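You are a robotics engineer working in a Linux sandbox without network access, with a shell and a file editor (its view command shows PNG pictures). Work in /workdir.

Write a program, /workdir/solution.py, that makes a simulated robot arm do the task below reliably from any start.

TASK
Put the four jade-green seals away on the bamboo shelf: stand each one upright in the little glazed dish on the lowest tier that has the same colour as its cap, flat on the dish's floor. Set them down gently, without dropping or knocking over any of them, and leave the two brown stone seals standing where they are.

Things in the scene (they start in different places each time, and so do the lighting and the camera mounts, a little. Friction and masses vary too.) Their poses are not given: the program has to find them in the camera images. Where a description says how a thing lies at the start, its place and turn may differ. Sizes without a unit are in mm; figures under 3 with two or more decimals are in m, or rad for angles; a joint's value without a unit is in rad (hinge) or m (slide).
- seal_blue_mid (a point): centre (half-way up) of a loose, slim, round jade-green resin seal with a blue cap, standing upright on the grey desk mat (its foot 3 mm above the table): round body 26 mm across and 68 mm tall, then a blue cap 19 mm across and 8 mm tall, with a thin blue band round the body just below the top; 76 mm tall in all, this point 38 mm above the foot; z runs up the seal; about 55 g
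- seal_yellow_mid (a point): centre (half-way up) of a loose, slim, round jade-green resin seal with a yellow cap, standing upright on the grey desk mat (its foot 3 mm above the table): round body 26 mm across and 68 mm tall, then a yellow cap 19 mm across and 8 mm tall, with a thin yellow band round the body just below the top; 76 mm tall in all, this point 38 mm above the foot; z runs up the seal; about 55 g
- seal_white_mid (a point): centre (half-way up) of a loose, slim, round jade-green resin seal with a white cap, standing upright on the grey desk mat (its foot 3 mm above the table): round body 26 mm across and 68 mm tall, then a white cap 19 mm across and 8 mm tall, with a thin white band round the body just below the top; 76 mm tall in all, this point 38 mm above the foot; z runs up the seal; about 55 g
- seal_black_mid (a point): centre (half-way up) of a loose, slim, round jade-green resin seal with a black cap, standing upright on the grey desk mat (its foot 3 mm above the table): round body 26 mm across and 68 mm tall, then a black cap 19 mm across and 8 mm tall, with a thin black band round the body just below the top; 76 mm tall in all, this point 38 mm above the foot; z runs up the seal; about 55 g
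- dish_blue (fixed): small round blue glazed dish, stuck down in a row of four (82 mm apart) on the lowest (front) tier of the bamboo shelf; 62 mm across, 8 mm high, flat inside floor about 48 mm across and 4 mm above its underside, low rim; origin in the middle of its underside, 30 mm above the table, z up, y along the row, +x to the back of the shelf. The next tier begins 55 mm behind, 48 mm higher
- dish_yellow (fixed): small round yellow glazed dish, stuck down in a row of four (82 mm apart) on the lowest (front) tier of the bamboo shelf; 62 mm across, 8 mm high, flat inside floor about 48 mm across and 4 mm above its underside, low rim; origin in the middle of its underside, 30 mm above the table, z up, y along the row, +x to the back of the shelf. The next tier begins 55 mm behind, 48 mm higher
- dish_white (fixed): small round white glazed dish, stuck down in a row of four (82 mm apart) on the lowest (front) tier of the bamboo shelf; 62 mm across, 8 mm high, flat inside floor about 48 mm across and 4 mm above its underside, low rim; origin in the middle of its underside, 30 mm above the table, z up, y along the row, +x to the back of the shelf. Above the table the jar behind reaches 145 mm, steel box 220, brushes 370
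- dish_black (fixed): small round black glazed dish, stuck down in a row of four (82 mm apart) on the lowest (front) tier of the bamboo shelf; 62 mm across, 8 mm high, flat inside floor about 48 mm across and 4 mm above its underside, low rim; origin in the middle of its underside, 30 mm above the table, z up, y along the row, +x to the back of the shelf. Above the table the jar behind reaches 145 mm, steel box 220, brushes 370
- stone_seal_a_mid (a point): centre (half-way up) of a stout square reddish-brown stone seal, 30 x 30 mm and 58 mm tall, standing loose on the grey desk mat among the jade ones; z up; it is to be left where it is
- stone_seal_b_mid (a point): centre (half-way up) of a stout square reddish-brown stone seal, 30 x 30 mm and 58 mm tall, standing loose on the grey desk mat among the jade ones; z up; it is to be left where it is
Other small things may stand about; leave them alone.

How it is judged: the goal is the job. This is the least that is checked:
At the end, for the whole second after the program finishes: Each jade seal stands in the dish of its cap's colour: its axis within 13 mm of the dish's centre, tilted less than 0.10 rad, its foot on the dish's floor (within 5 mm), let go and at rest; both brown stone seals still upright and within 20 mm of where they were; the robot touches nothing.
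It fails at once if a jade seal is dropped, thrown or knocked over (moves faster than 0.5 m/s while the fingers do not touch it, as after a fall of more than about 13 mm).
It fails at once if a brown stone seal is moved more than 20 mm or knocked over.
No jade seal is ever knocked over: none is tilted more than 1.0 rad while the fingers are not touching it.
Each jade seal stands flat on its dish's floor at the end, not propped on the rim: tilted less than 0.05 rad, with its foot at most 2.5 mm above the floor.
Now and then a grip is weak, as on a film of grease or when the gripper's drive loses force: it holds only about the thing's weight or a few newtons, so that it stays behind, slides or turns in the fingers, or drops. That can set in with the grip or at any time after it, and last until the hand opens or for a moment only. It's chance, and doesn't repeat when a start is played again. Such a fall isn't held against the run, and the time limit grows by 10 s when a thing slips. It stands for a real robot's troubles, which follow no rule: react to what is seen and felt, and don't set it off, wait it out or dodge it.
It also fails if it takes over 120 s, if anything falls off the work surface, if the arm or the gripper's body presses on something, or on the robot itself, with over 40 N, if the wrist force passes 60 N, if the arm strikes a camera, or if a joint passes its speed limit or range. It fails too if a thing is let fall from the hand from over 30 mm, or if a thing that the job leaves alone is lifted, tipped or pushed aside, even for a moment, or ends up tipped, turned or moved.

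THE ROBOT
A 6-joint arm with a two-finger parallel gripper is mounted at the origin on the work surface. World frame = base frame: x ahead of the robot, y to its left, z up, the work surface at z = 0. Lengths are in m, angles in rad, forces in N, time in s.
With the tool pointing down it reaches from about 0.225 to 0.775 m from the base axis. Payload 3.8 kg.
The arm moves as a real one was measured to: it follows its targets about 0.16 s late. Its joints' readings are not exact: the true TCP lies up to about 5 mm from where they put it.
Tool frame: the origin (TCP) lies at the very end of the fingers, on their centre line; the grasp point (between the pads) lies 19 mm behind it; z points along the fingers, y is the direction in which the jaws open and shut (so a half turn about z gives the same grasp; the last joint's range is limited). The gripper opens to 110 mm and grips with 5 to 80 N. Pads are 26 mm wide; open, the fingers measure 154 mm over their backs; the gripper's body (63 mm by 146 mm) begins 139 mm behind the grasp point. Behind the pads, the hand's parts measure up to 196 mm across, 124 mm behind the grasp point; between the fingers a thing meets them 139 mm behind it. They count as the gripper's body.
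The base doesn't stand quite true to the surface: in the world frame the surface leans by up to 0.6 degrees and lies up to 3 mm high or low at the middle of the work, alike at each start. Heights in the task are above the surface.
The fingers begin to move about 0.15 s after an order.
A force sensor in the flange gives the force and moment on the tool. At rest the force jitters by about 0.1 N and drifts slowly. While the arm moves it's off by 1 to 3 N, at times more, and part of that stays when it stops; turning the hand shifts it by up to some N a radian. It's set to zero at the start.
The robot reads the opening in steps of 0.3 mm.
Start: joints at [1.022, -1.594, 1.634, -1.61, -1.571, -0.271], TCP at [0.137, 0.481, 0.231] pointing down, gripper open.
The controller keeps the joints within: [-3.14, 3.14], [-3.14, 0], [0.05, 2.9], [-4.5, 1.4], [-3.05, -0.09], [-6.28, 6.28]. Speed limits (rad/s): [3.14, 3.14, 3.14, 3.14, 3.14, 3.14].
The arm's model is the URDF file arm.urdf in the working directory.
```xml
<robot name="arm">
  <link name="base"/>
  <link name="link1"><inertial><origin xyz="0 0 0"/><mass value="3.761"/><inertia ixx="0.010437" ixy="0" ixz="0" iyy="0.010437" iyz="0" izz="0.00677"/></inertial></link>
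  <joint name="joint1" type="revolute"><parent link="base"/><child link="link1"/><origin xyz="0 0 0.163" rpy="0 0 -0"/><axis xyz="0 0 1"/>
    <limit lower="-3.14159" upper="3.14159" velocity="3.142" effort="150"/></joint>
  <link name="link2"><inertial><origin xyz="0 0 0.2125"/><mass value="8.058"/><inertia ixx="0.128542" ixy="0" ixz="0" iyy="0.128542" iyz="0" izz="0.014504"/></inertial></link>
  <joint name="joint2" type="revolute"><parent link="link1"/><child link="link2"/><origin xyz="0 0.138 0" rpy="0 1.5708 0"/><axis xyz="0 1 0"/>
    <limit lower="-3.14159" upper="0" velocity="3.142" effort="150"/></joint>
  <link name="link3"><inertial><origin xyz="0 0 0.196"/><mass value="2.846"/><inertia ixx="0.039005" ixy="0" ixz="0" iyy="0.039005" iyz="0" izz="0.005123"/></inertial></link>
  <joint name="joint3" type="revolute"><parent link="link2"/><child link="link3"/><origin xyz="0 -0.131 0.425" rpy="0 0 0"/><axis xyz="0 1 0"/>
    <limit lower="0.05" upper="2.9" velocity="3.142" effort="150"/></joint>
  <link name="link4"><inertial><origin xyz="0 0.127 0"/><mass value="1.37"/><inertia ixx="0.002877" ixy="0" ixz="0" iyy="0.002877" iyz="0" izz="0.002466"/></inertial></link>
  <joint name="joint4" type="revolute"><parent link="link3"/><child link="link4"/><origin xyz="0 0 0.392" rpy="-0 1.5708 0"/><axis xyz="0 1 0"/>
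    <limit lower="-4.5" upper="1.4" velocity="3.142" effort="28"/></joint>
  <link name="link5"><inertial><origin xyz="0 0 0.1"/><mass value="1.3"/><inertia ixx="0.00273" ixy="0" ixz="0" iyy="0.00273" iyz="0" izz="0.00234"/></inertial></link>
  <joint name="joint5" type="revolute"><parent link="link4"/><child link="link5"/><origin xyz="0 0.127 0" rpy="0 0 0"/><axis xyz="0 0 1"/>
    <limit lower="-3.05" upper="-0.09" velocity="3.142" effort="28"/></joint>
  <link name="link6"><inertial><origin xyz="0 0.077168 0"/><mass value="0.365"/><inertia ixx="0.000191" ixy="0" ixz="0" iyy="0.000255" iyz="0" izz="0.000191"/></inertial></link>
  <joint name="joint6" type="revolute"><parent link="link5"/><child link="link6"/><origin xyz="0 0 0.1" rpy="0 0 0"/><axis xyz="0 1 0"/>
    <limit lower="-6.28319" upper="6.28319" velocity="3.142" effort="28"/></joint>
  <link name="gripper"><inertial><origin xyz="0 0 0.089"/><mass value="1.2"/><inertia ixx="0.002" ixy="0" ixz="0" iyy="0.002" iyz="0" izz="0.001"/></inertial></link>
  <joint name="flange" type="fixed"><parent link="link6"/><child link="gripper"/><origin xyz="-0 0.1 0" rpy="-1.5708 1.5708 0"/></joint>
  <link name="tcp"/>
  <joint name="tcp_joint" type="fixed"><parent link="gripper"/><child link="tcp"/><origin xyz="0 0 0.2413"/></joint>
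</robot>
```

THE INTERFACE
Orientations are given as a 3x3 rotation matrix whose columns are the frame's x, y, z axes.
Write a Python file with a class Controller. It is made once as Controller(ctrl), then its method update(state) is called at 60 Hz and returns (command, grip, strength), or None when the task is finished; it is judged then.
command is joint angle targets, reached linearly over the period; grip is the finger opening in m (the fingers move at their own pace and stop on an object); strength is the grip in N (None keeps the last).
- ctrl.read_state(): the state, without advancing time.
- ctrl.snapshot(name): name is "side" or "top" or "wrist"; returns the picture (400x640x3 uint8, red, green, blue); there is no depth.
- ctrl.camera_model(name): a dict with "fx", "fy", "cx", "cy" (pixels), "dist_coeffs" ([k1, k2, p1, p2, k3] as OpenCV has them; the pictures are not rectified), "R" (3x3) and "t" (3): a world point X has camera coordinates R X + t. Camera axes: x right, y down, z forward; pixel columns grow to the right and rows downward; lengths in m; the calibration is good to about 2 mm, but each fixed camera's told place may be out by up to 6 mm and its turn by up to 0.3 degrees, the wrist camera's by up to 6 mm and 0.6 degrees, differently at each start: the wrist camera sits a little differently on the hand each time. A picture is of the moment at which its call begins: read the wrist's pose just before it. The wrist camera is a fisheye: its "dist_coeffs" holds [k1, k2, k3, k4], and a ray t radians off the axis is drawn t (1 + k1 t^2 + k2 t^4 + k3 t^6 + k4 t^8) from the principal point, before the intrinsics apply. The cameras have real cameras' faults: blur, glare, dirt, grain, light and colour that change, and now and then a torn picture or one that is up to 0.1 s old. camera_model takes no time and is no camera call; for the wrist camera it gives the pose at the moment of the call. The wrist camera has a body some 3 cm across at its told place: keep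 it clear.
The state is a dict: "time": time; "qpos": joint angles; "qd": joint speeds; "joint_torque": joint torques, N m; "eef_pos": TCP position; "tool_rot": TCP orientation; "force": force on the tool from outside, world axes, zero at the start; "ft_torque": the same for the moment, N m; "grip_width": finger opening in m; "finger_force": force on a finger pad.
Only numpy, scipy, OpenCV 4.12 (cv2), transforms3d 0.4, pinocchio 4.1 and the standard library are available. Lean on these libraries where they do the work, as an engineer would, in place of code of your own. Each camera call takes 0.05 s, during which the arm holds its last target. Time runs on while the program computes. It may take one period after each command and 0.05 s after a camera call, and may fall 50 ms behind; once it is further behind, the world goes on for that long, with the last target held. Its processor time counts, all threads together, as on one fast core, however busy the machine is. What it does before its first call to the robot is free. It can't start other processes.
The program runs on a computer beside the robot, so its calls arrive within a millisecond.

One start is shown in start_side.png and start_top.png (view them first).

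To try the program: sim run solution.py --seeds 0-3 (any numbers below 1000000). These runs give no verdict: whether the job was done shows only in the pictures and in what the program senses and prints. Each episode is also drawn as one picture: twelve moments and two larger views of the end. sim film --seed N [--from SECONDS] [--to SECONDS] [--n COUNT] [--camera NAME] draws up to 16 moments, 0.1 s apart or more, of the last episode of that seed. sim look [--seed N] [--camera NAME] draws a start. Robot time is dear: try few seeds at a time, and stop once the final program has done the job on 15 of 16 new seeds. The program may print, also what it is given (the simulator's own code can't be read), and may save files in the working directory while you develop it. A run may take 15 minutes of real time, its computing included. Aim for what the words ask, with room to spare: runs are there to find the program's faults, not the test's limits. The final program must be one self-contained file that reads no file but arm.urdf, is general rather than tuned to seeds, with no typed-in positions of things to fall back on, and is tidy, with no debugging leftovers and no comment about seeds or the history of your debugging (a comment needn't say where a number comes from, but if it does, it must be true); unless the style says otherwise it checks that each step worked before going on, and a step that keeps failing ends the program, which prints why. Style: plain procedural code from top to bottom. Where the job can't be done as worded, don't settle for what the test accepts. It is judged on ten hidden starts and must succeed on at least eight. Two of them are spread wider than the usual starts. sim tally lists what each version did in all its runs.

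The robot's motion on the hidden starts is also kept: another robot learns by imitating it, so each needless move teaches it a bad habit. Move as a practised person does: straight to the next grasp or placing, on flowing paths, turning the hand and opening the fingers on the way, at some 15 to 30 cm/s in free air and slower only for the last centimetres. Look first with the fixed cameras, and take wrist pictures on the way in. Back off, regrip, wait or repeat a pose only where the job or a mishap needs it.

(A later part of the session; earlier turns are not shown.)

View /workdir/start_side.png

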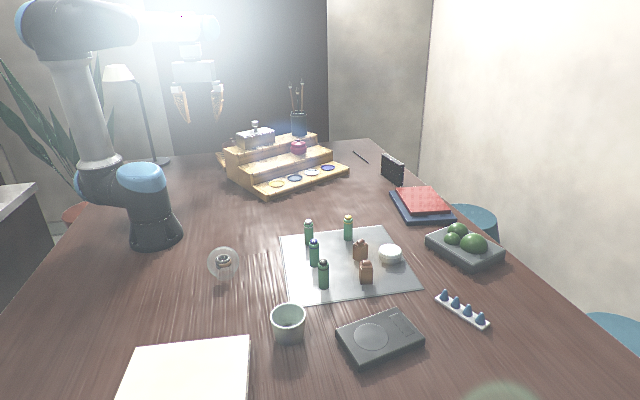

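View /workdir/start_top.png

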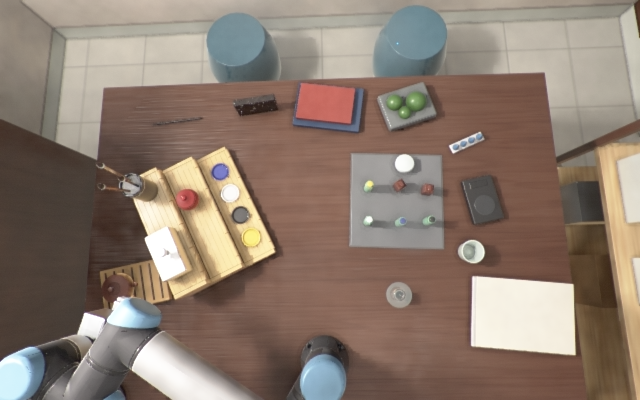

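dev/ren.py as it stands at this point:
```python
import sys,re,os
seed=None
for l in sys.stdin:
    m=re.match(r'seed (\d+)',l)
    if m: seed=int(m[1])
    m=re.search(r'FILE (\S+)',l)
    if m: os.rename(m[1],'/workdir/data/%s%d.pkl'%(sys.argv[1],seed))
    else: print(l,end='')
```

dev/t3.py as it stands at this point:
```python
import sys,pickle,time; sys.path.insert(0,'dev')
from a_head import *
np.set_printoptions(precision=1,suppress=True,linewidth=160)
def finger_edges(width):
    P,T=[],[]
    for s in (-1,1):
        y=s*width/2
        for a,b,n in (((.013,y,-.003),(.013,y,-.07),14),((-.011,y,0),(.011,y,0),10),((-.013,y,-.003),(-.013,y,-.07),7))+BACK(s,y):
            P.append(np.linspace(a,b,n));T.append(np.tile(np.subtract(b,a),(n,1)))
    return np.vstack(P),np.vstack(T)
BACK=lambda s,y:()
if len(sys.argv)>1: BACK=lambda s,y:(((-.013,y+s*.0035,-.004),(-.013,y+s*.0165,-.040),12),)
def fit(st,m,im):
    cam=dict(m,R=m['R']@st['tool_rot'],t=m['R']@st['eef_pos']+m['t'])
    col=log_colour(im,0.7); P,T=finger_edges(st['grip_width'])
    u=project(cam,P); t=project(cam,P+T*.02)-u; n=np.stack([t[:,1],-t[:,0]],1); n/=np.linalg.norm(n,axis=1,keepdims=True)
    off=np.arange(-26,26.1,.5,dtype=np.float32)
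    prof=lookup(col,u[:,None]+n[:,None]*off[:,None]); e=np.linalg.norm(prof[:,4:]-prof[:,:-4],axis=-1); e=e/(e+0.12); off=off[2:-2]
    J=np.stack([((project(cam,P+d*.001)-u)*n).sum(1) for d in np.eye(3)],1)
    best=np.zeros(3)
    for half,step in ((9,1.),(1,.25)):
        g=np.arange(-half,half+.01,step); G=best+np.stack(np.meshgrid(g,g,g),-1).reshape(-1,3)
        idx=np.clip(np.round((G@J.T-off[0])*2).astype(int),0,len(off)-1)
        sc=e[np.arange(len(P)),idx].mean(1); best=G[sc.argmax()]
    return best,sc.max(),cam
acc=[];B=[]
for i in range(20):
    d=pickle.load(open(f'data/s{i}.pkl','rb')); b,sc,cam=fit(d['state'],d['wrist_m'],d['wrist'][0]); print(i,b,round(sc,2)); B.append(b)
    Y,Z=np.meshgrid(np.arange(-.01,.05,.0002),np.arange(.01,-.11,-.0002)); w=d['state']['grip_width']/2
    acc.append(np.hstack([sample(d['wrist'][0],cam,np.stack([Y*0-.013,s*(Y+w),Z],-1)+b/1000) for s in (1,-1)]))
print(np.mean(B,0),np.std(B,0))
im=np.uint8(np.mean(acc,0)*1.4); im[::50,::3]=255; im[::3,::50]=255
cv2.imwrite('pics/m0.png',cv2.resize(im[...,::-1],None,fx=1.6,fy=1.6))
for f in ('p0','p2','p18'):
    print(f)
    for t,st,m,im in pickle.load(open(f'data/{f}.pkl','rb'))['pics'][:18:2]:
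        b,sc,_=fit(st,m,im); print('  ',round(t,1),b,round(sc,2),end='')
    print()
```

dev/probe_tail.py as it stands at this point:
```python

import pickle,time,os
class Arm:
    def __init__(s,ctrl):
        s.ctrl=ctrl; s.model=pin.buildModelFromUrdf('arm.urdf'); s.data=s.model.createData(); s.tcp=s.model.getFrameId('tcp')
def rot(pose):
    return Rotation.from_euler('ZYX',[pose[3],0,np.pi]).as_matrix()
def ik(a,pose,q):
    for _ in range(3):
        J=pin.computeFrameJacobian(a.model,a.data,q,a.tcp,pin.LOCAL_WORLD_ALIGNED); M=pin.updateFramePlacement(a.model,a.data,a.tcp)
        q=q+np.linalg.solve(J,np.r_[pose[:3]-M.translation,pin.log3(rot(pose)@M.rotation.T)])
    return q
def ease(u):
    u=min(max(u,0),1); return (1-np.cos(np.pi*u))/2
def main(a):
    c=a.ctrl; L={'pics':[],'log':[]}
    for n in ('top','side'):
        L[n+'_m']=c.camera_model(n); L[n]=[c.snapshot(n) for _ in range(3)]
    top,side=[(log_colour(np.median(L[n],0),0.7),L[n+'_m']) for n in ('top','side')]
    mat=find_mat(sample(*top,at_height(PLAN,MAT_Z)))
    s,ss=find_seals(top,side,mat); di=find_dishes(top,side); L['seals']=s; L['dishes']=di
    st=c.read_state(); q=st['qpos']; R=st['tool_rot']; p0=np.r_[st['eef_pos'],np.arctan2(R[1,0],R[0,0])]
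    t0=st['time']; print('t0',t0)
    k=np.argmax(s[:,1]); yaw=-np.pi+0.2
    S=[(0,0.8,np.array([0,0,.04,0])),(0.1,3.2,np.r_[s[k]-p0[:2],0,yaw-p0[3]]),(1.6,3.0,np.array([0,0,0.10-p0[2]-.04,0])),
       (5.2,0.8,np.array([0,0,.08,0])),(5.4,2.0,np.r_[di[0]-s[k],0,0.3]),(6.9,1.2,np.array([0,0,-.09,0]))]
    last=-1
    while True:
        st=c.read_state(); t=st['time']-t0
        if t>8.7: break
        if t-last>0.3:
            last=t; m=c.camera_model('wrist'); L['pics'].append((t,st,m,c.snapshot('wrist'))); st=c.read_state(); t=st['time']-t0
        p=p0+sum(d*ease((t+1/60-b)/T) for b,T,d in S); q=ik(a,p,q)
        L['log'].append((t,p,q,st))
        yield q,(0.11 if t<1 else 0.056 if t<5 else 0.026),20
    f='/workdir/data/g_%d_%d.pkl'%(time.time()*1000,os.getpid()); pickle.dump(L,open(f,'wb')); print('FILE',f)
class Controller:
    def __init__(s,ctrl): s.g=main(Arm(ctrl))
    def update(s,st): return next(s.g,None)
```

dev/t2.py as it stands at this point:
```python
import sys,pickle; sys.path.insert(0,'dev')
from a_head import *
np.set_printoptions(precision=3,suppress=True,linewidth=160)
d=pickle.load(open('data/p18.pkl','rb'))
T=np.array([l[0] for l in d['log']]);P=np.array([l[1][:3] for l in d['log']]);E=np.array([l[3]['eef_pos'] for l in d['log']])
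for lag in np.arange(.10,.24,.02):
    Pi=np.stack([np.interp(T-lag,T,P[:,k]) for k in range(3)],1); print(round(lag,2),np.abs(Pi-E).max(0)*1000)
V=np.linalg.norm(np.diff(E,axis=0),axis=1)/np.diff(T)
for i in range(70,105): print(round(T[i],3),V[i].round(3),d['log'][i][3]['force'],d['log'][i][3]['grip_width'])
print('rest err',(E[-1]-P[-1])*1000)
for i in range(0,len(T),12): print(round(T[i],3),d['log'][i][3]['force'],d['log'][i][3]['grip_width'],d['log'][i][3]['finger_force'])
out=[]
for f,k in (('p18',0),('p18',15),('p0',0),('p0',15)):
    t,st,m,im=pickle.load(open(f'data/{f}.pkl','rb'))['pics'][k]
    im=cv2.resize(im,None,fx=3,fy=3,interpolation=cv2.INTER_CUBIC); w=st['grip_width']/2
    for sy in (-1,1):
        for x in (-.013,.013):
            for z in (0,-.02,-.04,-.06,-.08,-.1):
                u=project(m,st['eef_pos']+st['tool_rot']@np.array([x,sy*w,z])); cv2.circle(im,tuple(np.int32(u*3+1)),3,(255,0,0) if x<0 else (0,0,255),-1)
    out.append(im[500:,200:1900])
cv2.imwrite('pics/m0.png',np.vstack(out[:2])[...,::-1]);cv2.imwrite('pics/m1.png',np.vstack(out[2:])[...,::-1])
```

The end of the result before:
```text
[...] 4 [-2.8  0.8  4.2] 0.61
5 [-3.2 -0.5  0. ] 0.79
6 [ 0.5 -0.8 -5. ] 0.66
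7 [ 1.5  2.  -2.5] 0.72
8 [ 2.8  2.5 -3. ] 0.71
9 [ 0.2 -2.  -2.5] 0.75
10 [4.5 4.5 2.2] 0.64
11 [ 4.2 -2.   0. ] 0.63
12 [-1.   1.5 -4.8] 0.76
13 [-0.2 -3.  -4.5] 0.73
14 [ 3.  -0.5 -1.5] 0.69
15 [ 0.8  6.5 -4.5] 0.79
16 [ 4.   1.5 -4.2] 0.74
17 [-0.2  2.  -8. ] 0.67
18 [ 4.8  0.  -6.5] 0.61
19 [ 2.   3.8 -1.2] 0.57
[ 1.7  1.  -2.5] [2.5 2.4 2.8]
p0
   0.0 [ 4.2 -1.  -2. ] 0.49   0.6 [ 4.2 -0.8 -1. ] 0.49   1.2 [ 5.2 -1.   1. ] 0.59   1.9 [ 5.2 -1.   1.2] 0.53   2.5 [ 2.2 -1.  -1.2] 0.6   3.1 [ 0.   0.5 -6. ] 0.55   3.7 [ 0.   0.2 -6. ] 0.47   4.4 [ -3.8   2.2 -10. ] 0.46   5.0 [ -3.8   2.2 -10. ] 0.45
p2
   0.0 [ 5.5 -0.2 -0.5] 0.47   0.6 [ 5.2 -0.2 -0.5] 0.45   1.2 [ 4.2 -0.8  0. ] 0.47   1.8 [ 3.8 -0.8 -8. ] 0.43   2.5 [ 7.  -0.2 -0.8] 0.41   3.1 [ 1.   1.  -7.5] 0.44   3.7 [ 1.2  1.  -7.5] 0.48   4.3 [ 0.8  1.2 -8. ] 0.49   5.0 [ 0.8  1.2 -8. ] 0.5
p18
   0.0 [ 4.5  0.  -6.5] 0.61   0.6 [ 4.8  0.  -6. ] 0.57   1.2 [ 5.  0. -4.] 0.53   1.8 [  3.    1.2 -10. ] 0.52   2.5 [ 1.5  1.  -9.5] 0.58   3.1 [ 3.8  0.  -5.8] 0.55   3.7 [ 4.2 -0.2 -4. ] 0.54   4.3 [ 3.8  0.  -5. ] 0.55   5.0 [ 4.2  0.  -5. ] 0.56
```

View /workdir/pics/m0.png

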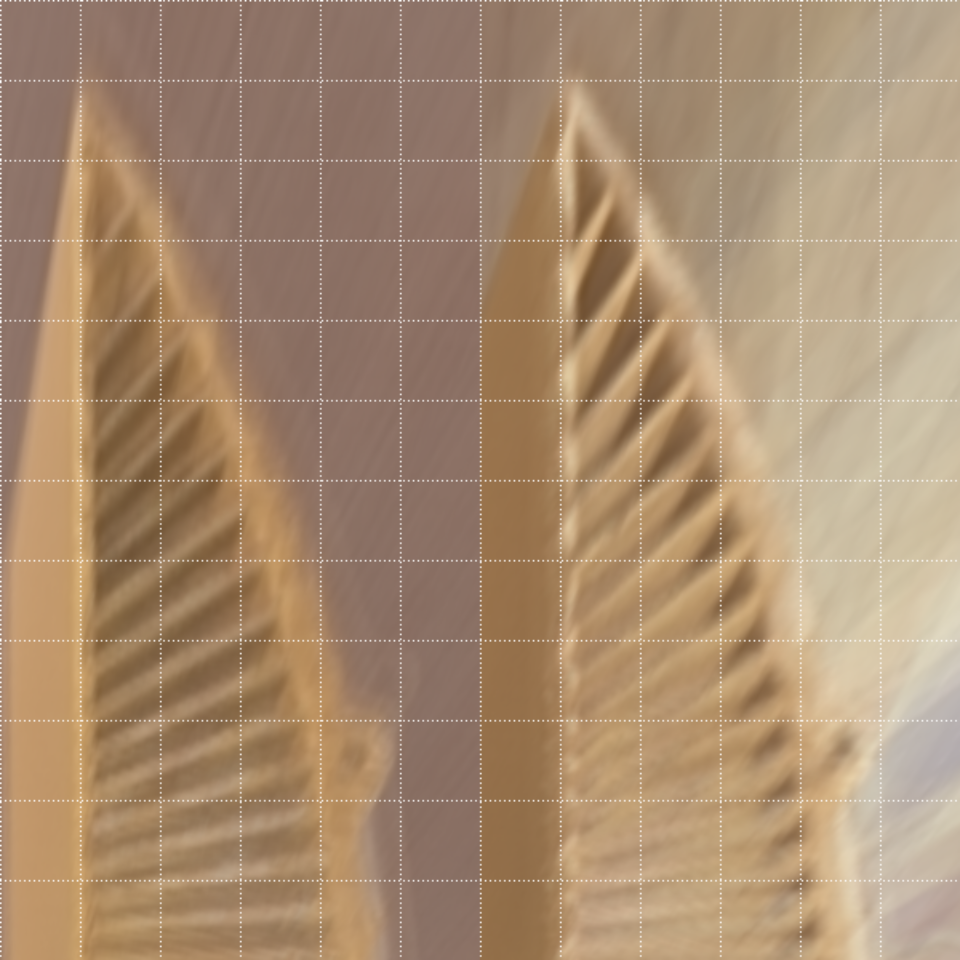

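```bash
cd /workdir; python - <<'E'
s=open('dev/t3.py').read()
s=s.replace(",((-.013,y,-.003),(-.013,y,-.07),7))+",")+")
s=s.replace("(((-.013,y+s*.0035,-.004),(-.013,y+s*.0165,-.040),12),)","tuple(((-.013,y+s*TH[k]/1e3,-k*.01-.001),(-.013,y+s*TH[k+1]/1e3,-k*.01-.011),3) for k in range(6))\nTH=[1.9,8.2,13.8,18.4,22.3,25.8,28.8]")
s=s.replace("(.013,y,-.07),14","(.013,y,-.07),18")
open('dev/t3.py','w').write(s)
E
python dev/t3.py 1
```

View /workdir/pics/m0.png

```text
0 [ 4.5 -1.  -2. ] 0.52
1 [ 5.   5.  -1.5] 0.71
2 [ 5.8 -0.2  2. ] 0.49
3 [ 1.   0.8 -4. ] 0.67
4 [0.2 0.2 0.8] 0.64
5 [-3.2 -0.8  1. ] 0.79
6 [ 1.  -0.8 -7. ] 0.69
7 [ 1.8  1.8 -1. ] 0.74
8 [ 3.2  2.2 -4. ] 0.7
9 [ 0.8 -2.  -3. ] 0.74
10 [ 5.   4.2 -0.5] 0.66
11 [ 5.8 -1.2 -3.8] 0.64
12 [-1.   1.5 -6. ] 0.74
13 [ 1.8 -2.5 -3.5] 0.72
14 [ 4.5 -0.2 -0.8] 0.72
15 [ 2.   6.2 -4.8] 0.74
16 [ 5.5  2.  -4.5] 0.76
17 [-0.8  3.   2. ] 0.69
18 [ 4.8  0.  -6. ] 0.67
19 [ 2.   3.8 -1.8] 0.62
[ 2.5  1.1 -2.4] [2.5 2.3 2.6]
p0
   0.0 [ 4.5 -1.  -2. ] 0.51   0.6 [ 4.5 -1.  -2. ] 0.5   1.2 [ 5.2 -0.8  0.5] 0.62   1.9 [ 5.  -1.   2.2] 0.61   2.5 [ 6.2 -1.  -1.2] 0.58   3.1 [ 3.2  0.2 -8.2] 0.55   3.7 [ 3.5  0.2 -8. ] 0.48   4.4 [ 3.2  0.2 -9.8] 0.46   5.0 [ 4.8  0.5 -6.2] 0.44
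p2
   0.0 [ 5.8 -0.2  2. ] 0.49   0.6 [ 5.8 -0.2 -2.2] 0.47   1.2 [ 7.  -0.5  3. ] 0.46   1.8 [ 6.  -0.2  4. ] 0.51   2.5 [ 5.8 -0.2  2.2] 0.46   3.1 [ 6.5 -0.5  0.5] 0.5   3.7 [ 5.  -0.2 -5.8] 0.52   4.3 [  3.8   1.2 -10. ] 0.52   5.0 [ 5.5 -0.2 -5. ] 0.51
p18
   0.0 [ 4.8  0.  -6. ] 0.67   0.6 [ 4.8  0.  -4. ] 0.64   1.2 [ 4.8 -0.2 -3.8] 0.64   1.8 [ 3.5  1.  -9. ] 0.61   2.5 [ 4.2  0.  -6.8] 0.62   3.1 [ 4.8  0.  -4.8] 0.6   3.7 [ 5.  -0.2 -4. ] 0.59   4.3 [ 5.  -0.2 -4. ] 0.59   5.0 [ 4.8  0.  -5. ] 0.58
```

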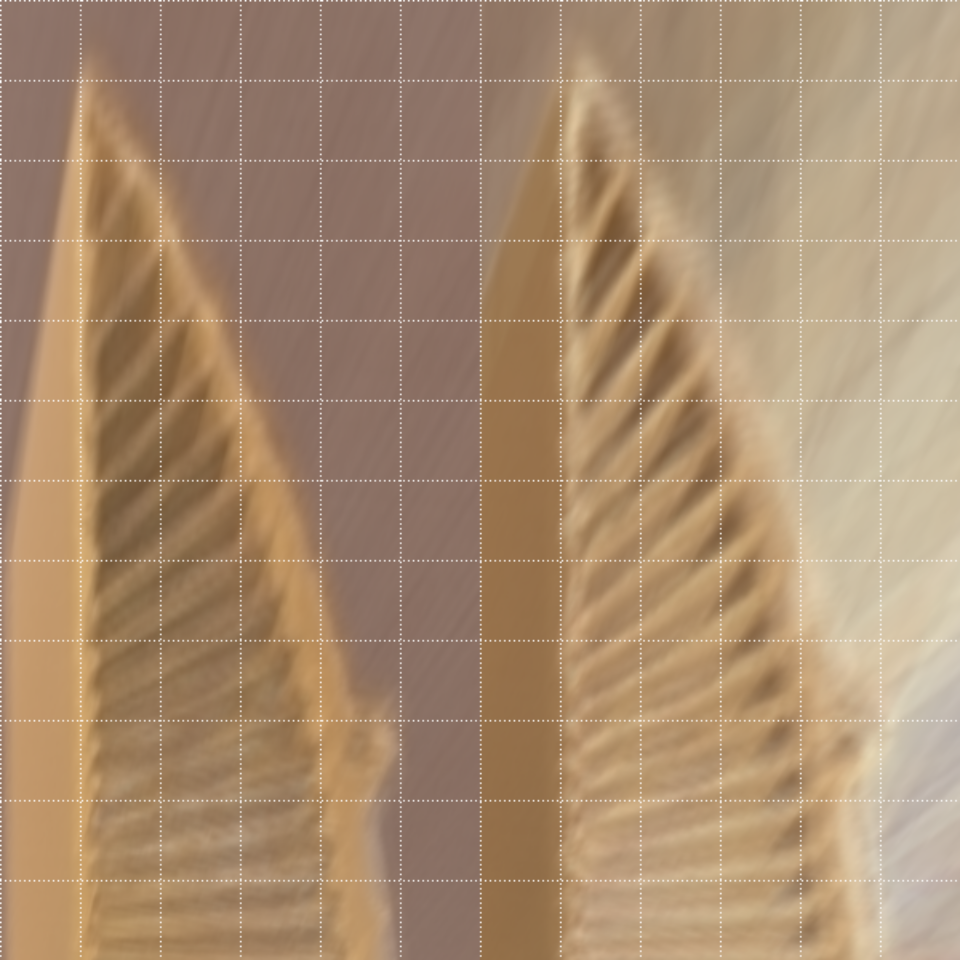

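```bash
cd /workdir; python - <<'E'
s=open('dev/t3.py').read()
s=s.replace("np.tile(np.subtract(b,a),(n,1))","np.tile(np.subtract(b,a),(n,1))*s*(1 if a[0]==b[0] and a[0]>0 else 1 if a[0]!=b[0] else -1)")
s=s.replace("e=np.linalg.norm(prof[:,4:]-prof[:,:-4],axis=-1); e=e/(e+0.12)","prof=prof@np.float32([0,1,-1]); e=(prof[:,6:]-prof[:,:-6])*SG; e=e/(np.abs(e)+0.15)").replace("off=off[2:-2]","off=off[3:-3]")
s=s.replace("    return best,","    i0=np.round((J@best-off[0])*2).astype(int); RES.append([e[k,np.clip(np.arange(i0[k]-10,i0[k]+11),0,len(off)-1)] for k in range(len(P))])\n    return best,")
s=s.replace("acc=[];","SG=int(sys.argv[1]);RES=[];acc=[];")
s=s.replace("print(np.mean(B,0)","r=np.mean(RES,0); print((r.argmax(1)-10).reshape(2,-1)/2); print(r.max(1).reshape(2,-1)*10)\nprint(np.mean(B,0)")
open('dev/t3.py','w').write(s)
E
python dev/t3.py -1 | sed -n 21,30p;  python dev/t3.py 1
```

```text
[[-2.5 -1.5 -1.5 -1.5 -1.  -1.5 -1.  -0.5 -1.  -0.5 -0.5 -1.  -0.5 -1.  -1.  -0.5 -0.5 -1.   0.5  0.5  0.   0.5  0.5  0.   0.5  0.5  0.5  0.5  0.5  0.5  0.
   0.  -0.5 -0.5 -0.5 -0.5 -0.5 -0.5 -0.5 -0.5 -0.5 -1.   0.5  0.   1.  -0.5]
 [-0.5 -0.5 -0.5 -0.5 -0.5 -0.5 -0.5 -0.5 -0.5 -0.5 -0.5 -0.5 -0.5 -0.5 -0.5 -0.5 -0.5 -0.5  1.5  1.   0.   0.5  0.5  0.5  0.5  0.5  0.5  0.5  0.5  0.   0.
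  -0.5  0.5  0.  -0.5 -0.5 -0.5 -0.5  0.  -0.5 -0.5  0.   0.5  0.   0.   0.5]]
[[3.4 3.7 3.8 3.8 3.7 3.8 3.8 3.8 3.7 3.7 3.7 3.7 3.6 3.5 3.6 3.4 3.5 3.4 2.  3.3 4.2 4.2 4.2 3.9 4.2 4.  4.  3.9 2.8 3.7 4.  4.1 4.2 4.2 4.2 4.2 4.2 4.2 3.8
  4.1 4.1 3.8 3.4 3.4 3.4 3.3]
 [3.5 3.5 3.7 3.8 3.9 3.8 3.9 4.  4.  4.  4.  4.  3.9 3.9 3.8 3.9 4.  4.  1.6 3.2 3.8 3.8 3.8 3.7 3.6 3.4 3.4 3.4 2.4 4.3 4.5 4.4 4.3 4.1 4.2 4.5 4.6 4.6 4.5
  4.6 4.7 4.7 4.8 4.7 4.8 4.8]]
[ 2.3  1.5 -3.9] [2.6 2.7 3.7]
p0
0 [-9.   3.8  8. ] 0.06
1 [ 1.  -9.2 -2.2] 0.07
2 [-8.   7.5 -8.5] 0.08
3 [ 0.  -8.5 -5.5] 0.06
4 [ 4.8 -9.5 -9.8] 0.08
5 [-4.   8.2 -5.2] 0.06
6 [ 1.  -9.  -8.8] 0.08
7 [-1.2 -8.8 -9.8] 0.04
8 [ 3.5 -9.8 -8.8] 0.05
9 [ 5.  -4.2 -0.2] 0.1
10 [-8.8 -9.5  2.8] 0.08
11 [-1.   8.2 -2. ] 0.06
12 [ 4.  -7.8  6. ] 0.06
13 [-8.5  9.2  8. ] 0.04
14 [4.8 7.2 3. ] 0.06
15 [ 0.  -9.  -3.5] 0.05
16 [ 9.5 -1.2 -3.2] 0.09
17 [-4.  -7.  -9.5] 0.06
18 [  3.8 -10.   -7. ] 0.08
19 [ 0.2 -5.8 -4.5] 0.06
[[-0.5  0.5  0.5  0.   0.   0.   0.   0.   0.   0.   0.5  0.   0.5  0.5  0.5  0.5  0.   0.  -1.   0.   0.   0.  -0.5  0.  -1.  -5.   0.   0.   0.   1.   0.
  -0.5  0.5  0.   0.   0.   0.5  0.  -1.   0.   0.  -0.5  0.  -1.   0.5 -0.5]
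 [ 1.   0.5  0.5  0.  -0.5  0.   0.   0.   0.   0.   0.5 -0.5 -0.5 -0.5  0.  -0.5 -1.   0.5  1.   1.  -1.   0.   0.5 -0.5 -0.5  0.5 -5.   1.   0.   0.5  0.
   0.   0.  -0.5  0.5 -0.5  0.   0.  -1.5  0.   0.5  0.5  0.   0.5  1.  -0.5]]
[[ 0.1  0.2  0.2  0.4  0.2  0.3  0.2  0.2  0.4  0.4  0.5  0.2  0.3  0.2  0.2  0.3  0.2  0.   0.4  1.   2.1  2.2  1.4  0.5  0.5  0.1  0.1  0.3 -0.   0.2  1.1
   1.2  0.8  1.   1.3  1.3  1.1  1.1  0.2  1.2  1.3  0.6  0.7  0.2  0.5  0.9]
 [ 0.6  0.5  0.5  0.7  0.6  0.4  0.6  0.6  0.7  0.6  0.5  0.7  0.4  0.5  0.6  0.6  0.5  0.4  0.3  0.5  0.5  0.8  0.1  0.7  0.5  0.2  0.3  0.   0.6  1.   1.5
   1.8  1.2  1.   1.3  1.3  1.7  1.8  1.2  1.4  1.5  0.9  1.9  1.8  1.3  1.3]]
[-0.3 -3.2 -3. ] [5.2 7.3 5.7]
p0
   0.0 [-0.2  6.8  9.5] 0.06   0.6 [-9.   3.8  2.2] 0.06   1.2 [8.5 8.8 9. ] 0.06   1.9 [9.2 4.8 4. ] 0.08   2.5 [-4.   9.2  7.5] 0.07   3.1 [7.2 4.8 8. ] 0.07   3.7 [7.2 4.8 7. ] 0.06   4.4 [7.2 4.8 5.5] 0.06   5.0 [7.5 4.8 7.5] 0.06
p2
   0.0 [ -8.5   7.5 -10. ] 0.08   0.6 [ -8.2   7.2 -10. ] 0.09   1.2 [2.  8.8 0. ] 0.1   1.8 [7.5 4.8 9. ] 0.08   2.5 [7.2 5.  8. ] 0.06   3.1 [ 8.2  5.5 10. ] 0.05   3.7 [ 3.8  8.2 -7.8] 0.04   4.3 [8.2 5.2 9.8] 0.04   5.0 [8.2 5.2 9.8] 0.05
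p18
   0.0 [  3.2 -10.   -8.8] 0.09   0.6 [ 7.8 -6.   2. ] 0.07   1.2 [ 4.8 10.  -3.8] 0.08   1.8 [8.2 5.8 9.5] 0.05   2.5 [ 4.  9. -8.] 0.05   3.1 [ 5.   9.  -2.8] 0.05   3.7 [ 4.2  8.5 -7.8] 0.05   4.3 [6.2 8.8 0.8] 0.06   5.0 [7.5 9.  6. ] 0.05
```

```bash
cd /workdir; python - <<'E'
s=open('dev/probe_tail.py').read()
a=s.index("    S=[");b=s.index("    last=-1")
s=s[:a]+"""    S=[(0,0.8,np.array([0,0,.04,0])),(0.1,3.2,np.r_[s[k]-p0[:2],0,yaw-p0[3]]),(1.6,2.2,np.array([0,0,0.10-p0[2]-.04,0])),
       (4.4,1.2,np.array([0,0,0,1.57])),(6.2,2,np.array([0,0,0,-3.14]))]
"""+s[b:]
s=s.replace("0.056 if t<5 else 0.026","0.07 if t<5 else 0.05").replace("t>8.7","t>8.9")
open('dev/probe_tail2.py','w').write(s)
E
cat dev/a_head.py dev/probe_tail2.py > dev/probe.py; sim run dev/probe.py --seeds 1,4,12,16 | python dev/ren.py r | grep seed
cat > dev/b_wrist.py <<'E'


# ---------------------------------------------------------------- wrist camera

def unit(v):
    return v / np.linalg.norm(v, axis=-1, keepdims=True)


def cube_grid(half, step, dimensions):
    ticks = np.arange(-half, half + step / 2, step)
    return np.stack(np.meshgrid(*[ticks] * dimensions, indexing="ij"), -1).reshape(-1, dimensions)


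def outline_scores(feature, cam, points, outward, moves, gap):
    """For each move of an outline, how clearly the feature steps down from its inside to its outside."""
    pixels = project(cam, points)
    slopes = np.stack([project(cam, points + 0.005 * d) - project(cam, points - 0.005 * d) for d in np.eye(3)]) / 0.01
    normals = gap * unit(np.einsum("pk,kpu->pu", outward, slopes)).astype(np.float32)
    moved = pixels + (np.float32(moves) @ slopes.reshape(3, -1)).reshape(len(moves), -1, 2)
    step = lookup(feature, moved - normals) - lookup(feature, moved + normals)
    return np.nan_to_num(step / (np.abs(step) + 0.1)).mean(1)


def summit(moves, scores):
    """Centre of the top of a score's hill."""
    weights = np.maximum(scores - scores.max() + 0.06 * abs(scores.max()) + 1e-6, 0)
    return weights @ moves / weights.sum()


def seal_outline(cam, foot, axis):
    """Points on the edge of a seal's green body as the camera sees it, and their outward directions."""
    sight = foot + axis * BODY_H / 2 - camera_place(cam)
    across = unit(np.cross(axis, sight))
    away = np.cross(across, axis)
    arc = heading(np.linspace(0.15, np.pi - 0.15, 11)) @ [across, away]
    facing = -np.sign(axis @ sight)
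    heights = np.linspace(0.003, BODY_H - 0.003, 10)[:, None]
    outward = np.vstack([np.tile(across, (10, 1)), np.tile(-across, (10, 1)), -facing * arc, facing * arc])
    along = np.vstack([heights, heights, np.zeros((11, 1)), np.full((11, 1), BODY_H)])
    points = foot + along * axis + SEAL_R * outward
    if facing > 0:
        points, outward = np.vstack([points, foot + BODY_H * axis - CAP_R * arc]), np.vstack([outward, arc])
    return points, outward


def fit_seal(green, cam, foot, axis, reach):
    """The seal's foot, searched for sideways within reach, and the quality of the fit."""
    for half, step, gap in ((reach, 0.002, 3.0), (0.003, 0.0005, 1.5)):
        moves = at_height(square_grid(half, step), 0.0)
        scores = outline_scores(green, cam, *seal_outline(cam, foot, axis), moves, gap)
        foot = foot + (moves[scores.argmax()] if half == reach else summit(moves, scores))
    return foot, scores.max()


FINGER_BACK = np.array([[1, 1.9], [11, 8.2], [21, 13.8], [31, 18.4], [41, 22.3], [51, 25.8], [61, 28.8]]) / 1000
PAD_HALF = 0.013


def finger_outline(width, e=0.0):
    """Points on the fingers' edges in the tool frame, and their outward directions."""
    depth = np.linspace(0.003, 0.06, 16)
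    back = np.interp(depth, *FINGER_BACK.T)
    half, zero = width / 2 + e, 0 * depth
    points = np.vstack([np.stack([zero + PAD_HALF, zero + half, -depth], 1),
                        np.stack([zero - PAD_HALF, half + back, -depth], 1),
                        np.linspace([-0.01, half, 0], [0.01, half, 0], 10)])
    outward = np.repeat([[0.3, -1, 0], [-1, 0.5, 0], [0, -1, 0]], [16, 16, 10], 0)
    return np.vstack([points, points * [1, -1, 1]]), np.vstack([outward, outward * [1, -1, 1]])
E
cat > dev/t4.py <<'E'
import sys,pickle,time
exec(open('dev/a_head.py').read()+open('dev/b_wrist.py').read())
np.set_printoptions(precision=1,suppress=True,linewidth=160)
UP=np.array([0,0,1.]);out=[]
for f in ('r1','r4','r12','r16'):
    d=pickle.load(open(f'data/{f}.pkl','rb')); s=d['seals']; s=s[s[:,1].argmax()]; A=[];b=[]
    for t,st,m,im in d['pics']:
        if t<3.9 or np.abs(st['qd']).max()>.1: continue
        foot,sc=fit_seal(greenness(log_colour(im,.7)),m,np.r_[s,MAT_Z],UP,.024)
        A.append(np.c_[np.eye(2),st['tool_rot'][:2,:2]]); b.append(foot[:2]); 
        v=cv2.resize(im,None,fx=3,fy=3,interpolation=cv2.INTER_CUBIC)
        for u in project(m,seal_outline(m,foot,UP)[0]): cv2.circle(v,tuple(np.int32(u*3+1.5)),1,(255,0,0),-1)
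        if len(A) in(1,3,5): out.append(v[400:800,700:1300])
    A=np.vstack(A);b=np.concatenate(b);x=np.linalg.lstsq(A,b)[0]
    print(f,len(b)//2,'turn offset',x[2:]*1e3,'res',np.abs(A@x-b).max()*1e3,'vs fixed',(x[:2]-s)*1e3,sc)
    for e in (0,.0005,.001):
        G=cube_grid(.010,.001,3);S=0;r=[]
        for t,st,m,im in d['pics'][:16:2]:
            cam=dict(m,R=m['R']@st['tool_rot'],t=m['R']@st['eef_pos']+m['t'])
            sc=outline_scores(log_colour(im,.7)@np.float32([0,1,-1]),cam,*finger_outline(st['grip_width'],e),G,1.5); S=S+sc; r.append(summit(G,sc)*1e3)
        o=summit(G,S)*1e3; print('  ',e,o,S.max()/8,'at seal',(o[:2]-o[2]*np.array([78.6,-21.9])/280), np.array(r).std(0))
cv2.imwrite('pics/m0.png',np.vstack([np.hstack(out[k:k+3]) for k in range(0,12,3)])[...,::-1])
E
python dev/t4.py
```

View /workdir/pics/m0.png

```text
seed 1: ran (10.62 s, 0.1 s of it while the program computed)
seed 4: ran (10.69 s, 0.17 s of it while the program computed)
seed 12: ran (10.65 s, 0.13 s of it while the program computed)
seed 16: ran (10.85 s, 0.33 s of it while the program computed)
seed 1 drawn, picture: /workdir/pics/film_29_1.png
seed 4 drawn, picture: /workdir/pics/film_29_4.png
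seed 12 drawn, picture: /workdir/pics/film_29_12.png
seed 16 drawn, picture: /workdir/pics/film_29_16.png
r1 6 turn offset [5.4 4.5] res 0.3394776616248707 vs fixed [ 22.1 -16.8] 0.39034876
   0 [ 3.4  5.  -5.9] 0.49195582 at seal [5.  4.5] [0.4 0.4 2. ]
   0.0005 [ 4.1  4.8 -3.3] 0.49916703 at seal [5.  4.6] [0.3 0.3 1.8]
   0.001 [ 4.9  4.6 -0. ] 0.49018306 at seal [4.9 4.6] [0.5 0.4 2.7]
r4 6 turn offset [ 1.7 -0. ] res 0.6330835067524521 vs fixed [11.4 -5.8] 0.30945745
   0 [-0.2  0.7  0. ] 0.40949973 at seal [-0.2  0.7] [2.6 1.7 4.2]
   0.0005 [0.4 0.9 2. ] 0.4226829 at seal [-0.1  1.1] [2.8 2.  5.8]
   0.001 [1.  0.7 4.2] 0.42476833 at seal [-0.1  1. ] [3.2 2.3 6.9]
r12 5 turn offset [2.7 1.1] res 0.3553328832340691 vs fixed [12.  -6.1] 0.38431972
   0 [-0.2  1.7 -6.9] 0.55302703 at seal [1.7 1.1] [0.2 0.5 0.6]
   0.0005 [ 0.6  1.4 -4. ] 0.5503804 at seal [1.7 1.1] [0.2 0.5 1.1]
   0.001 [ 1.5  1.1 -0.7] 0.55298954 at seal [1.7 1. ] [0.3 0.4 1.1]
r16 6 turn offset [7.8 0.4] res 0.18388563841756356 vs fixed [16.1  5.9] 0.35742727
   0 [ 4.5  1.7 -6. ] 0.4592637 at seal [6.2 1.2] [0.3 0.3 1.1]
   0.0005 [ 5.3  1.6 -4.1] 0.46889213 at seal [6.4 1.3] [0.2 0.2 1. ]
   0.001 [ 6.   1.5 -1.9] 0.4621129 at seal [6.5 1.4] [0.4 0.5 1.7]
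```

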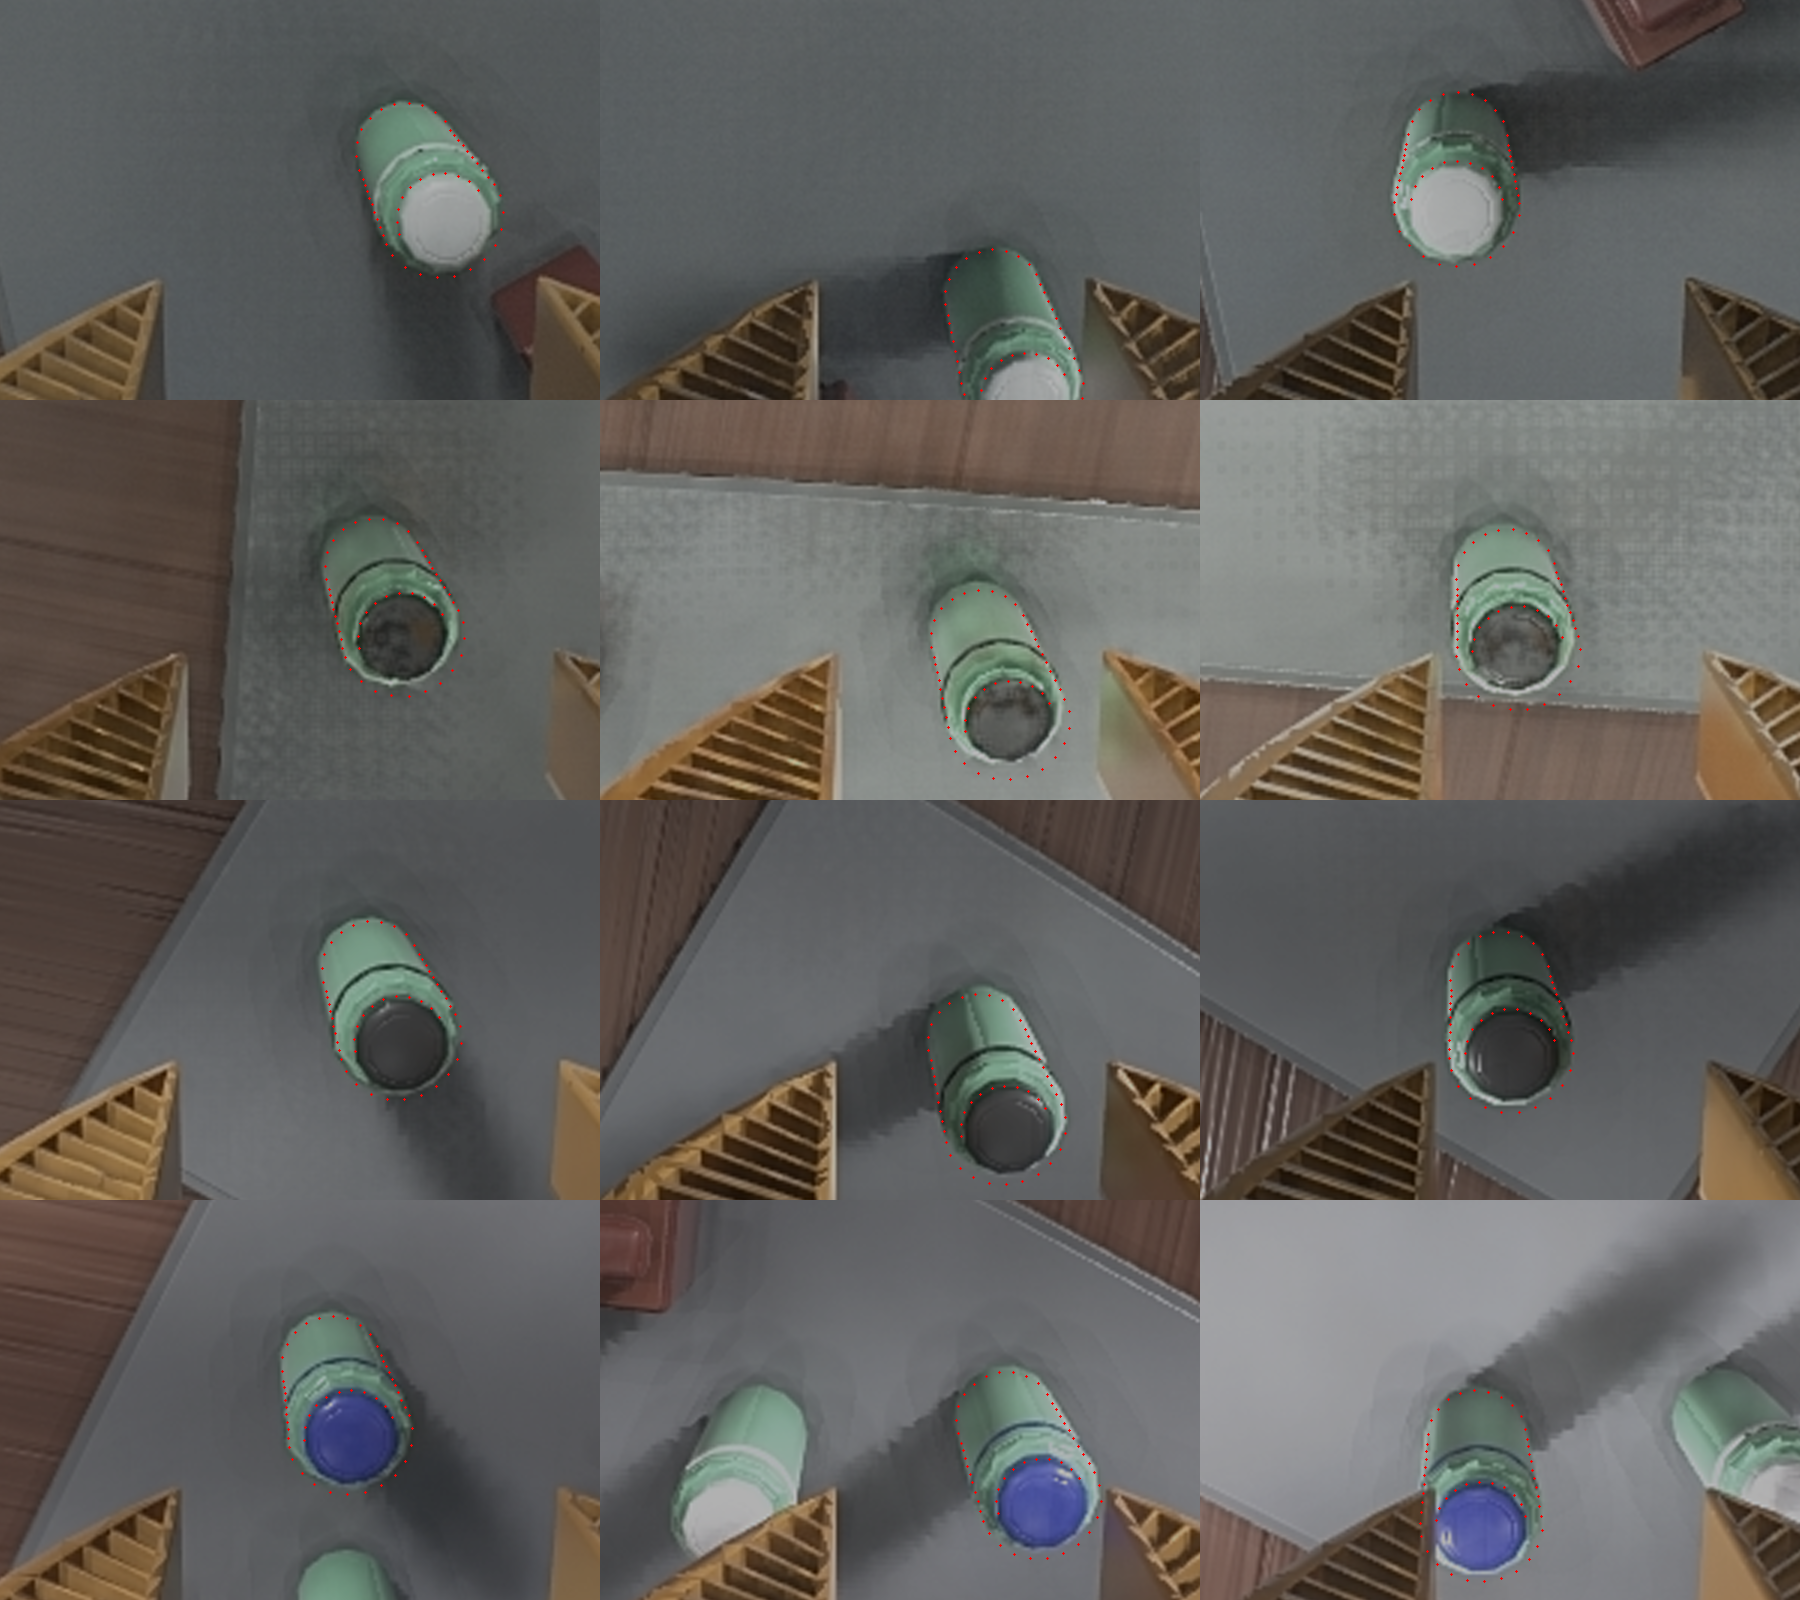

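```bash
cd /workdir; cat > dev/t5.py <<'E'
import sys,pickle,time
exec(open('dev/a_head.py').read()+open('dev/b_wrist.py').read())
np.set_printoptions(precision=1,suppress=True,linewidth=160)
UP=np.array([0,0,1.])
for f in ('r1','r4','r12','r16','p0','p2','p18'):
    d=pickle.load(open(f'data/{f}.pkl','rb')); s=d['seals']; s=s[s[:,1].argmax()]
    T=np.array([l[0] for l in d['log']]);E=np.array([l[3]['eef_pos'] for l in d['log']]);V=np.gradient(E,T,axis=0)
    t,st,m,im=d['pics'][14 if f[0]=='r' else 15]; ref,_=fit_seal(greenness(log_colour(im,.7)),m,np.r_[s,MAT_Z],UP,.03)
    print(f)
    for t,st,m,im in d['pics'][5:14]+(d['pics'][18:22] if f[0]=='p' else []):
        foot,sc=fit_seal(greenness(log_colour(im,.7)),m,ref,UP,.04)
        print('  ',round(t,1),(foot-ref)[:2]*1e3,round(sc,2),V[np.searchsorted(T,t)]*1e3)
E
python dev/t5.py
```

```text
r1
   1.6 [2.6 3.7] 0.28 [ 166.9 -282.8   -1.1]
   1.9 [ 2.5 -1.5] 0.37 [ 169.9 -291.8  -29.7]
   2.2 [ 2.4 -2.4] 0.37 [ 156.7 -272.2  -75.5]
   2.5 [ 1.9 -2.1] 0.37 [ 129.5 -226.7 -107.7]
   2.8 [ 1.2 -1. ] 0.4 [  89.6 -156.7 -117.3]
   3.1 [ 0.3 -0.3] 0.42 [  44.3  -78.2 -105. ]
   3.5 [1.8 0. ] 0.44 [  2.4  -5.4 -71.4]
   3.8 [0.3 0.1] 0.43 [ -0.4   0.2 -26.8]
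   4.1 [-0.1 -0.1] 0.43 [ 0.3 -0.2 -0.6]
r4
   1.5 [1.4 7.4] 0.35 [ 148.2 -261.9   -1. ]
   1.9 [  1.6 -12.7] 0.32 [ 151.9 -271.5  -24.8]
   2.2 [2.8 0.8] 0.34 [ 142.5 -257.9  -71.2]
   2.5 [ 2.1 -0.1] 0.33 [ 118.4 -216.2 -104.3]
   2.8 [ 1.3 -0.2] 0.33 [  86.3 -158.5 -116.9]
   3.1 [0.4 0.4] 0.35 [  44.1  -81.8 -106.5]
   3.4 [0.  0.2] 0.34 [  3.4  -7.9 -75.6]
   3.7 [0.8 0.9] 0.34 [ -1.    0.2 -29.6]
   4.0 [-0.2 -0.2] 0.33 [ 0.4 -0.2 -0.9]
r12
   1.6 [ 2.5 -2.1] 0.37 [ 140.6 -228.8   -0.6]
   1.9 [  3.  -13.8] 0.38 [ 144.3 -237.7  -24.8]
   2.2 [ 2.9 -2.2] 0.38 [ 134.6 -223.6  -70.6]
   2.5 [ 2.4 -2. ] 0.38 [ 112.5 -189.2 -104.6]
   2.8 [  7.1 -10.6] 0.4 [  79.4 -134.5 -116.2]
   3.1 [0.5 0. ] 0.42 [  41.1  -71.3 -107.3]
   3.4 [0.  0.3] 0.43 [  3.2  -6.7 -74.7]
   3.7 [-0.1  0.1] 0.42 [  0.3  -0.2 -31.2]
   4.0 [-0.1 -0.1] 0.42 [ 0.1 -0.1 -1.1]
r16
   1.5 [ 7.3 -3.7] 0.2 [ 193.9 -261.6   -1.5]
   1.8 [ 6.8 -7. ] 0.35 [ 199.7 -271.9  -24.9]
   2.2 [ 5.7 -6.1] 0.38 [ 188.6 -259.2  -69.6]
   2.5 [ 4.4 -5.2] 0.4 [ 158.3 -219.1 -103.7]
   2.8 [ 2.5 -2.8] 0.42 [ 114.  -158.6 -118.1]
   3.1 [ 0.9 -0.8] 0.45 [  58.3  -81.2 -107.6]
   3.4 [0.2 0. ] 0.46 [  4.8  -7.8 -75.9]
   3.7 [-0.1 -0. ] 0.45 [ -0.5   0.2 -29.6]
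   4.0 [ 0. -0.] 0.45 [ 0.2 -0.1 -0.9]
p0
   1.5 [0.8 2.7] 0.23 [ 189.4 -213.5   -1. ]
   1.9 [2.5 1.1] 0.22 [ 196.1 -222.4  -13.4]
   2.2 [2.8 1.1] 0.17 [ 183.  -209.5  -40.5]
   2.5 [1.3 1.3] 0.15 [ 154.2 -177.   -63.3]
   2.8 [ 3.8 12.4] 0.09 [ 109.  -126.1  -78.8]
   3.1 [ 7.1 -4.7] 0.12 [ 57.4 -66.9 -85.7]
   3.4 [0.  1.2] 0.14 [  4.7  -6.6 -83.9]
   3.7 [0.  0.6] 0.13 [ -1.4   0.3 -73.5]
   4.0 [-0.1  0.1] 0.11 [ -1.    0.2 -56. ]
   5.6 [-1.2  0.6] 0.12 [ -3.5  26.1 134.1]
   5.9 [0.2 0.9] 0.14 [-25.8  92.3  90.5]
   6.2 [0.2 0.8] 0.19 [-38.7 136.9   3.5]
   6.6 [-1.3 12.8] 0.12 [-43.  149.3   0. ]
p2
   1.5 [ 4.1 -4.3] 0.32 [ 157.  -212.9   -0.5]
   1.8 [ 3.  -3.7] 0.3 [ 161.6 -220.8  -13.7]
   2.2 [ 2.7 -3.1] 0.29 [ 152.9 -210.5  -38.7]
   2.5 [ 2.2 -2.7] 0.29 [ 128.4 -177.8  -61.3]
   2.8 [ 1.6 -1.4] 0.26 [  92.5 -128.9  -78. ]
   3.1 [ 0.5 -0.7] 0.26 [ 47.7 -66.8 -84.6]
   3.4 [0.2 0.1] 0.29 [  4.7  -7.9 -84.4]
   3.7 [1.3 0.6] 0.27 [ -1.3   0.3 -73.5]
   4.0 [0.5 0.3] 0.3 [ -1.2   0.1 -57. ]
   5.6 [-0.1  0.1] 0.29 [ 10.7  23.1 126.7]
   5.9 [ 0.1 -0.1] 0.29 [ 28.7 101.5 103.5]
   6.2 [ 0.1 -0.4] 0.24 [ 42.2 157.2   6. ]
   6.5 [2.3 4.7] 0.17 [ 48.2 177.8   0.2]
p18
   1.5 [ 9.5 -7.7] 0.18 [ 125.9 -319.2   -1.3]
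   1.8 [ 5.9 -4.5] 0.29 [ 128.7 -332.7  -13.2]
   2.1 [ 5.  -5.2] 0.36 [ 120.3 -315.5  -38.7]
   2.5 [ 3.8 -4.9] 0.38 [ 102.2 -268.9  -62.2]
   2.8 [ 2.4 -2.6] 0.4 [  73.3 -192.8  -78.8]
   3.1 [ 1.4 -0.8] 0.42 [  40.  -105.3  -85.9]
   3.4 [0.8 0.2] 0.43 [  4.  -11.3 -82.6]
   3.7 [1.8 0.9] 0.43 [ -1.1   0.7 -74.7]
   4.0 [1.5 0.8] 0.43 [ -0.9   0.9 -57. ]
   5.6 [0.3 0.2] 0.42 [  3.6  37.4 125.9]
   5.9 [-1.2  7.2] 0.41 [  3.9 163.  110.4]
   6.2 [ 1.2 -2.6] 0.33 [  3.2 260.4   6.6]
   6.5 [ 1.1 -4.8] 0.37 [  2.4 295.1   0.1]
```

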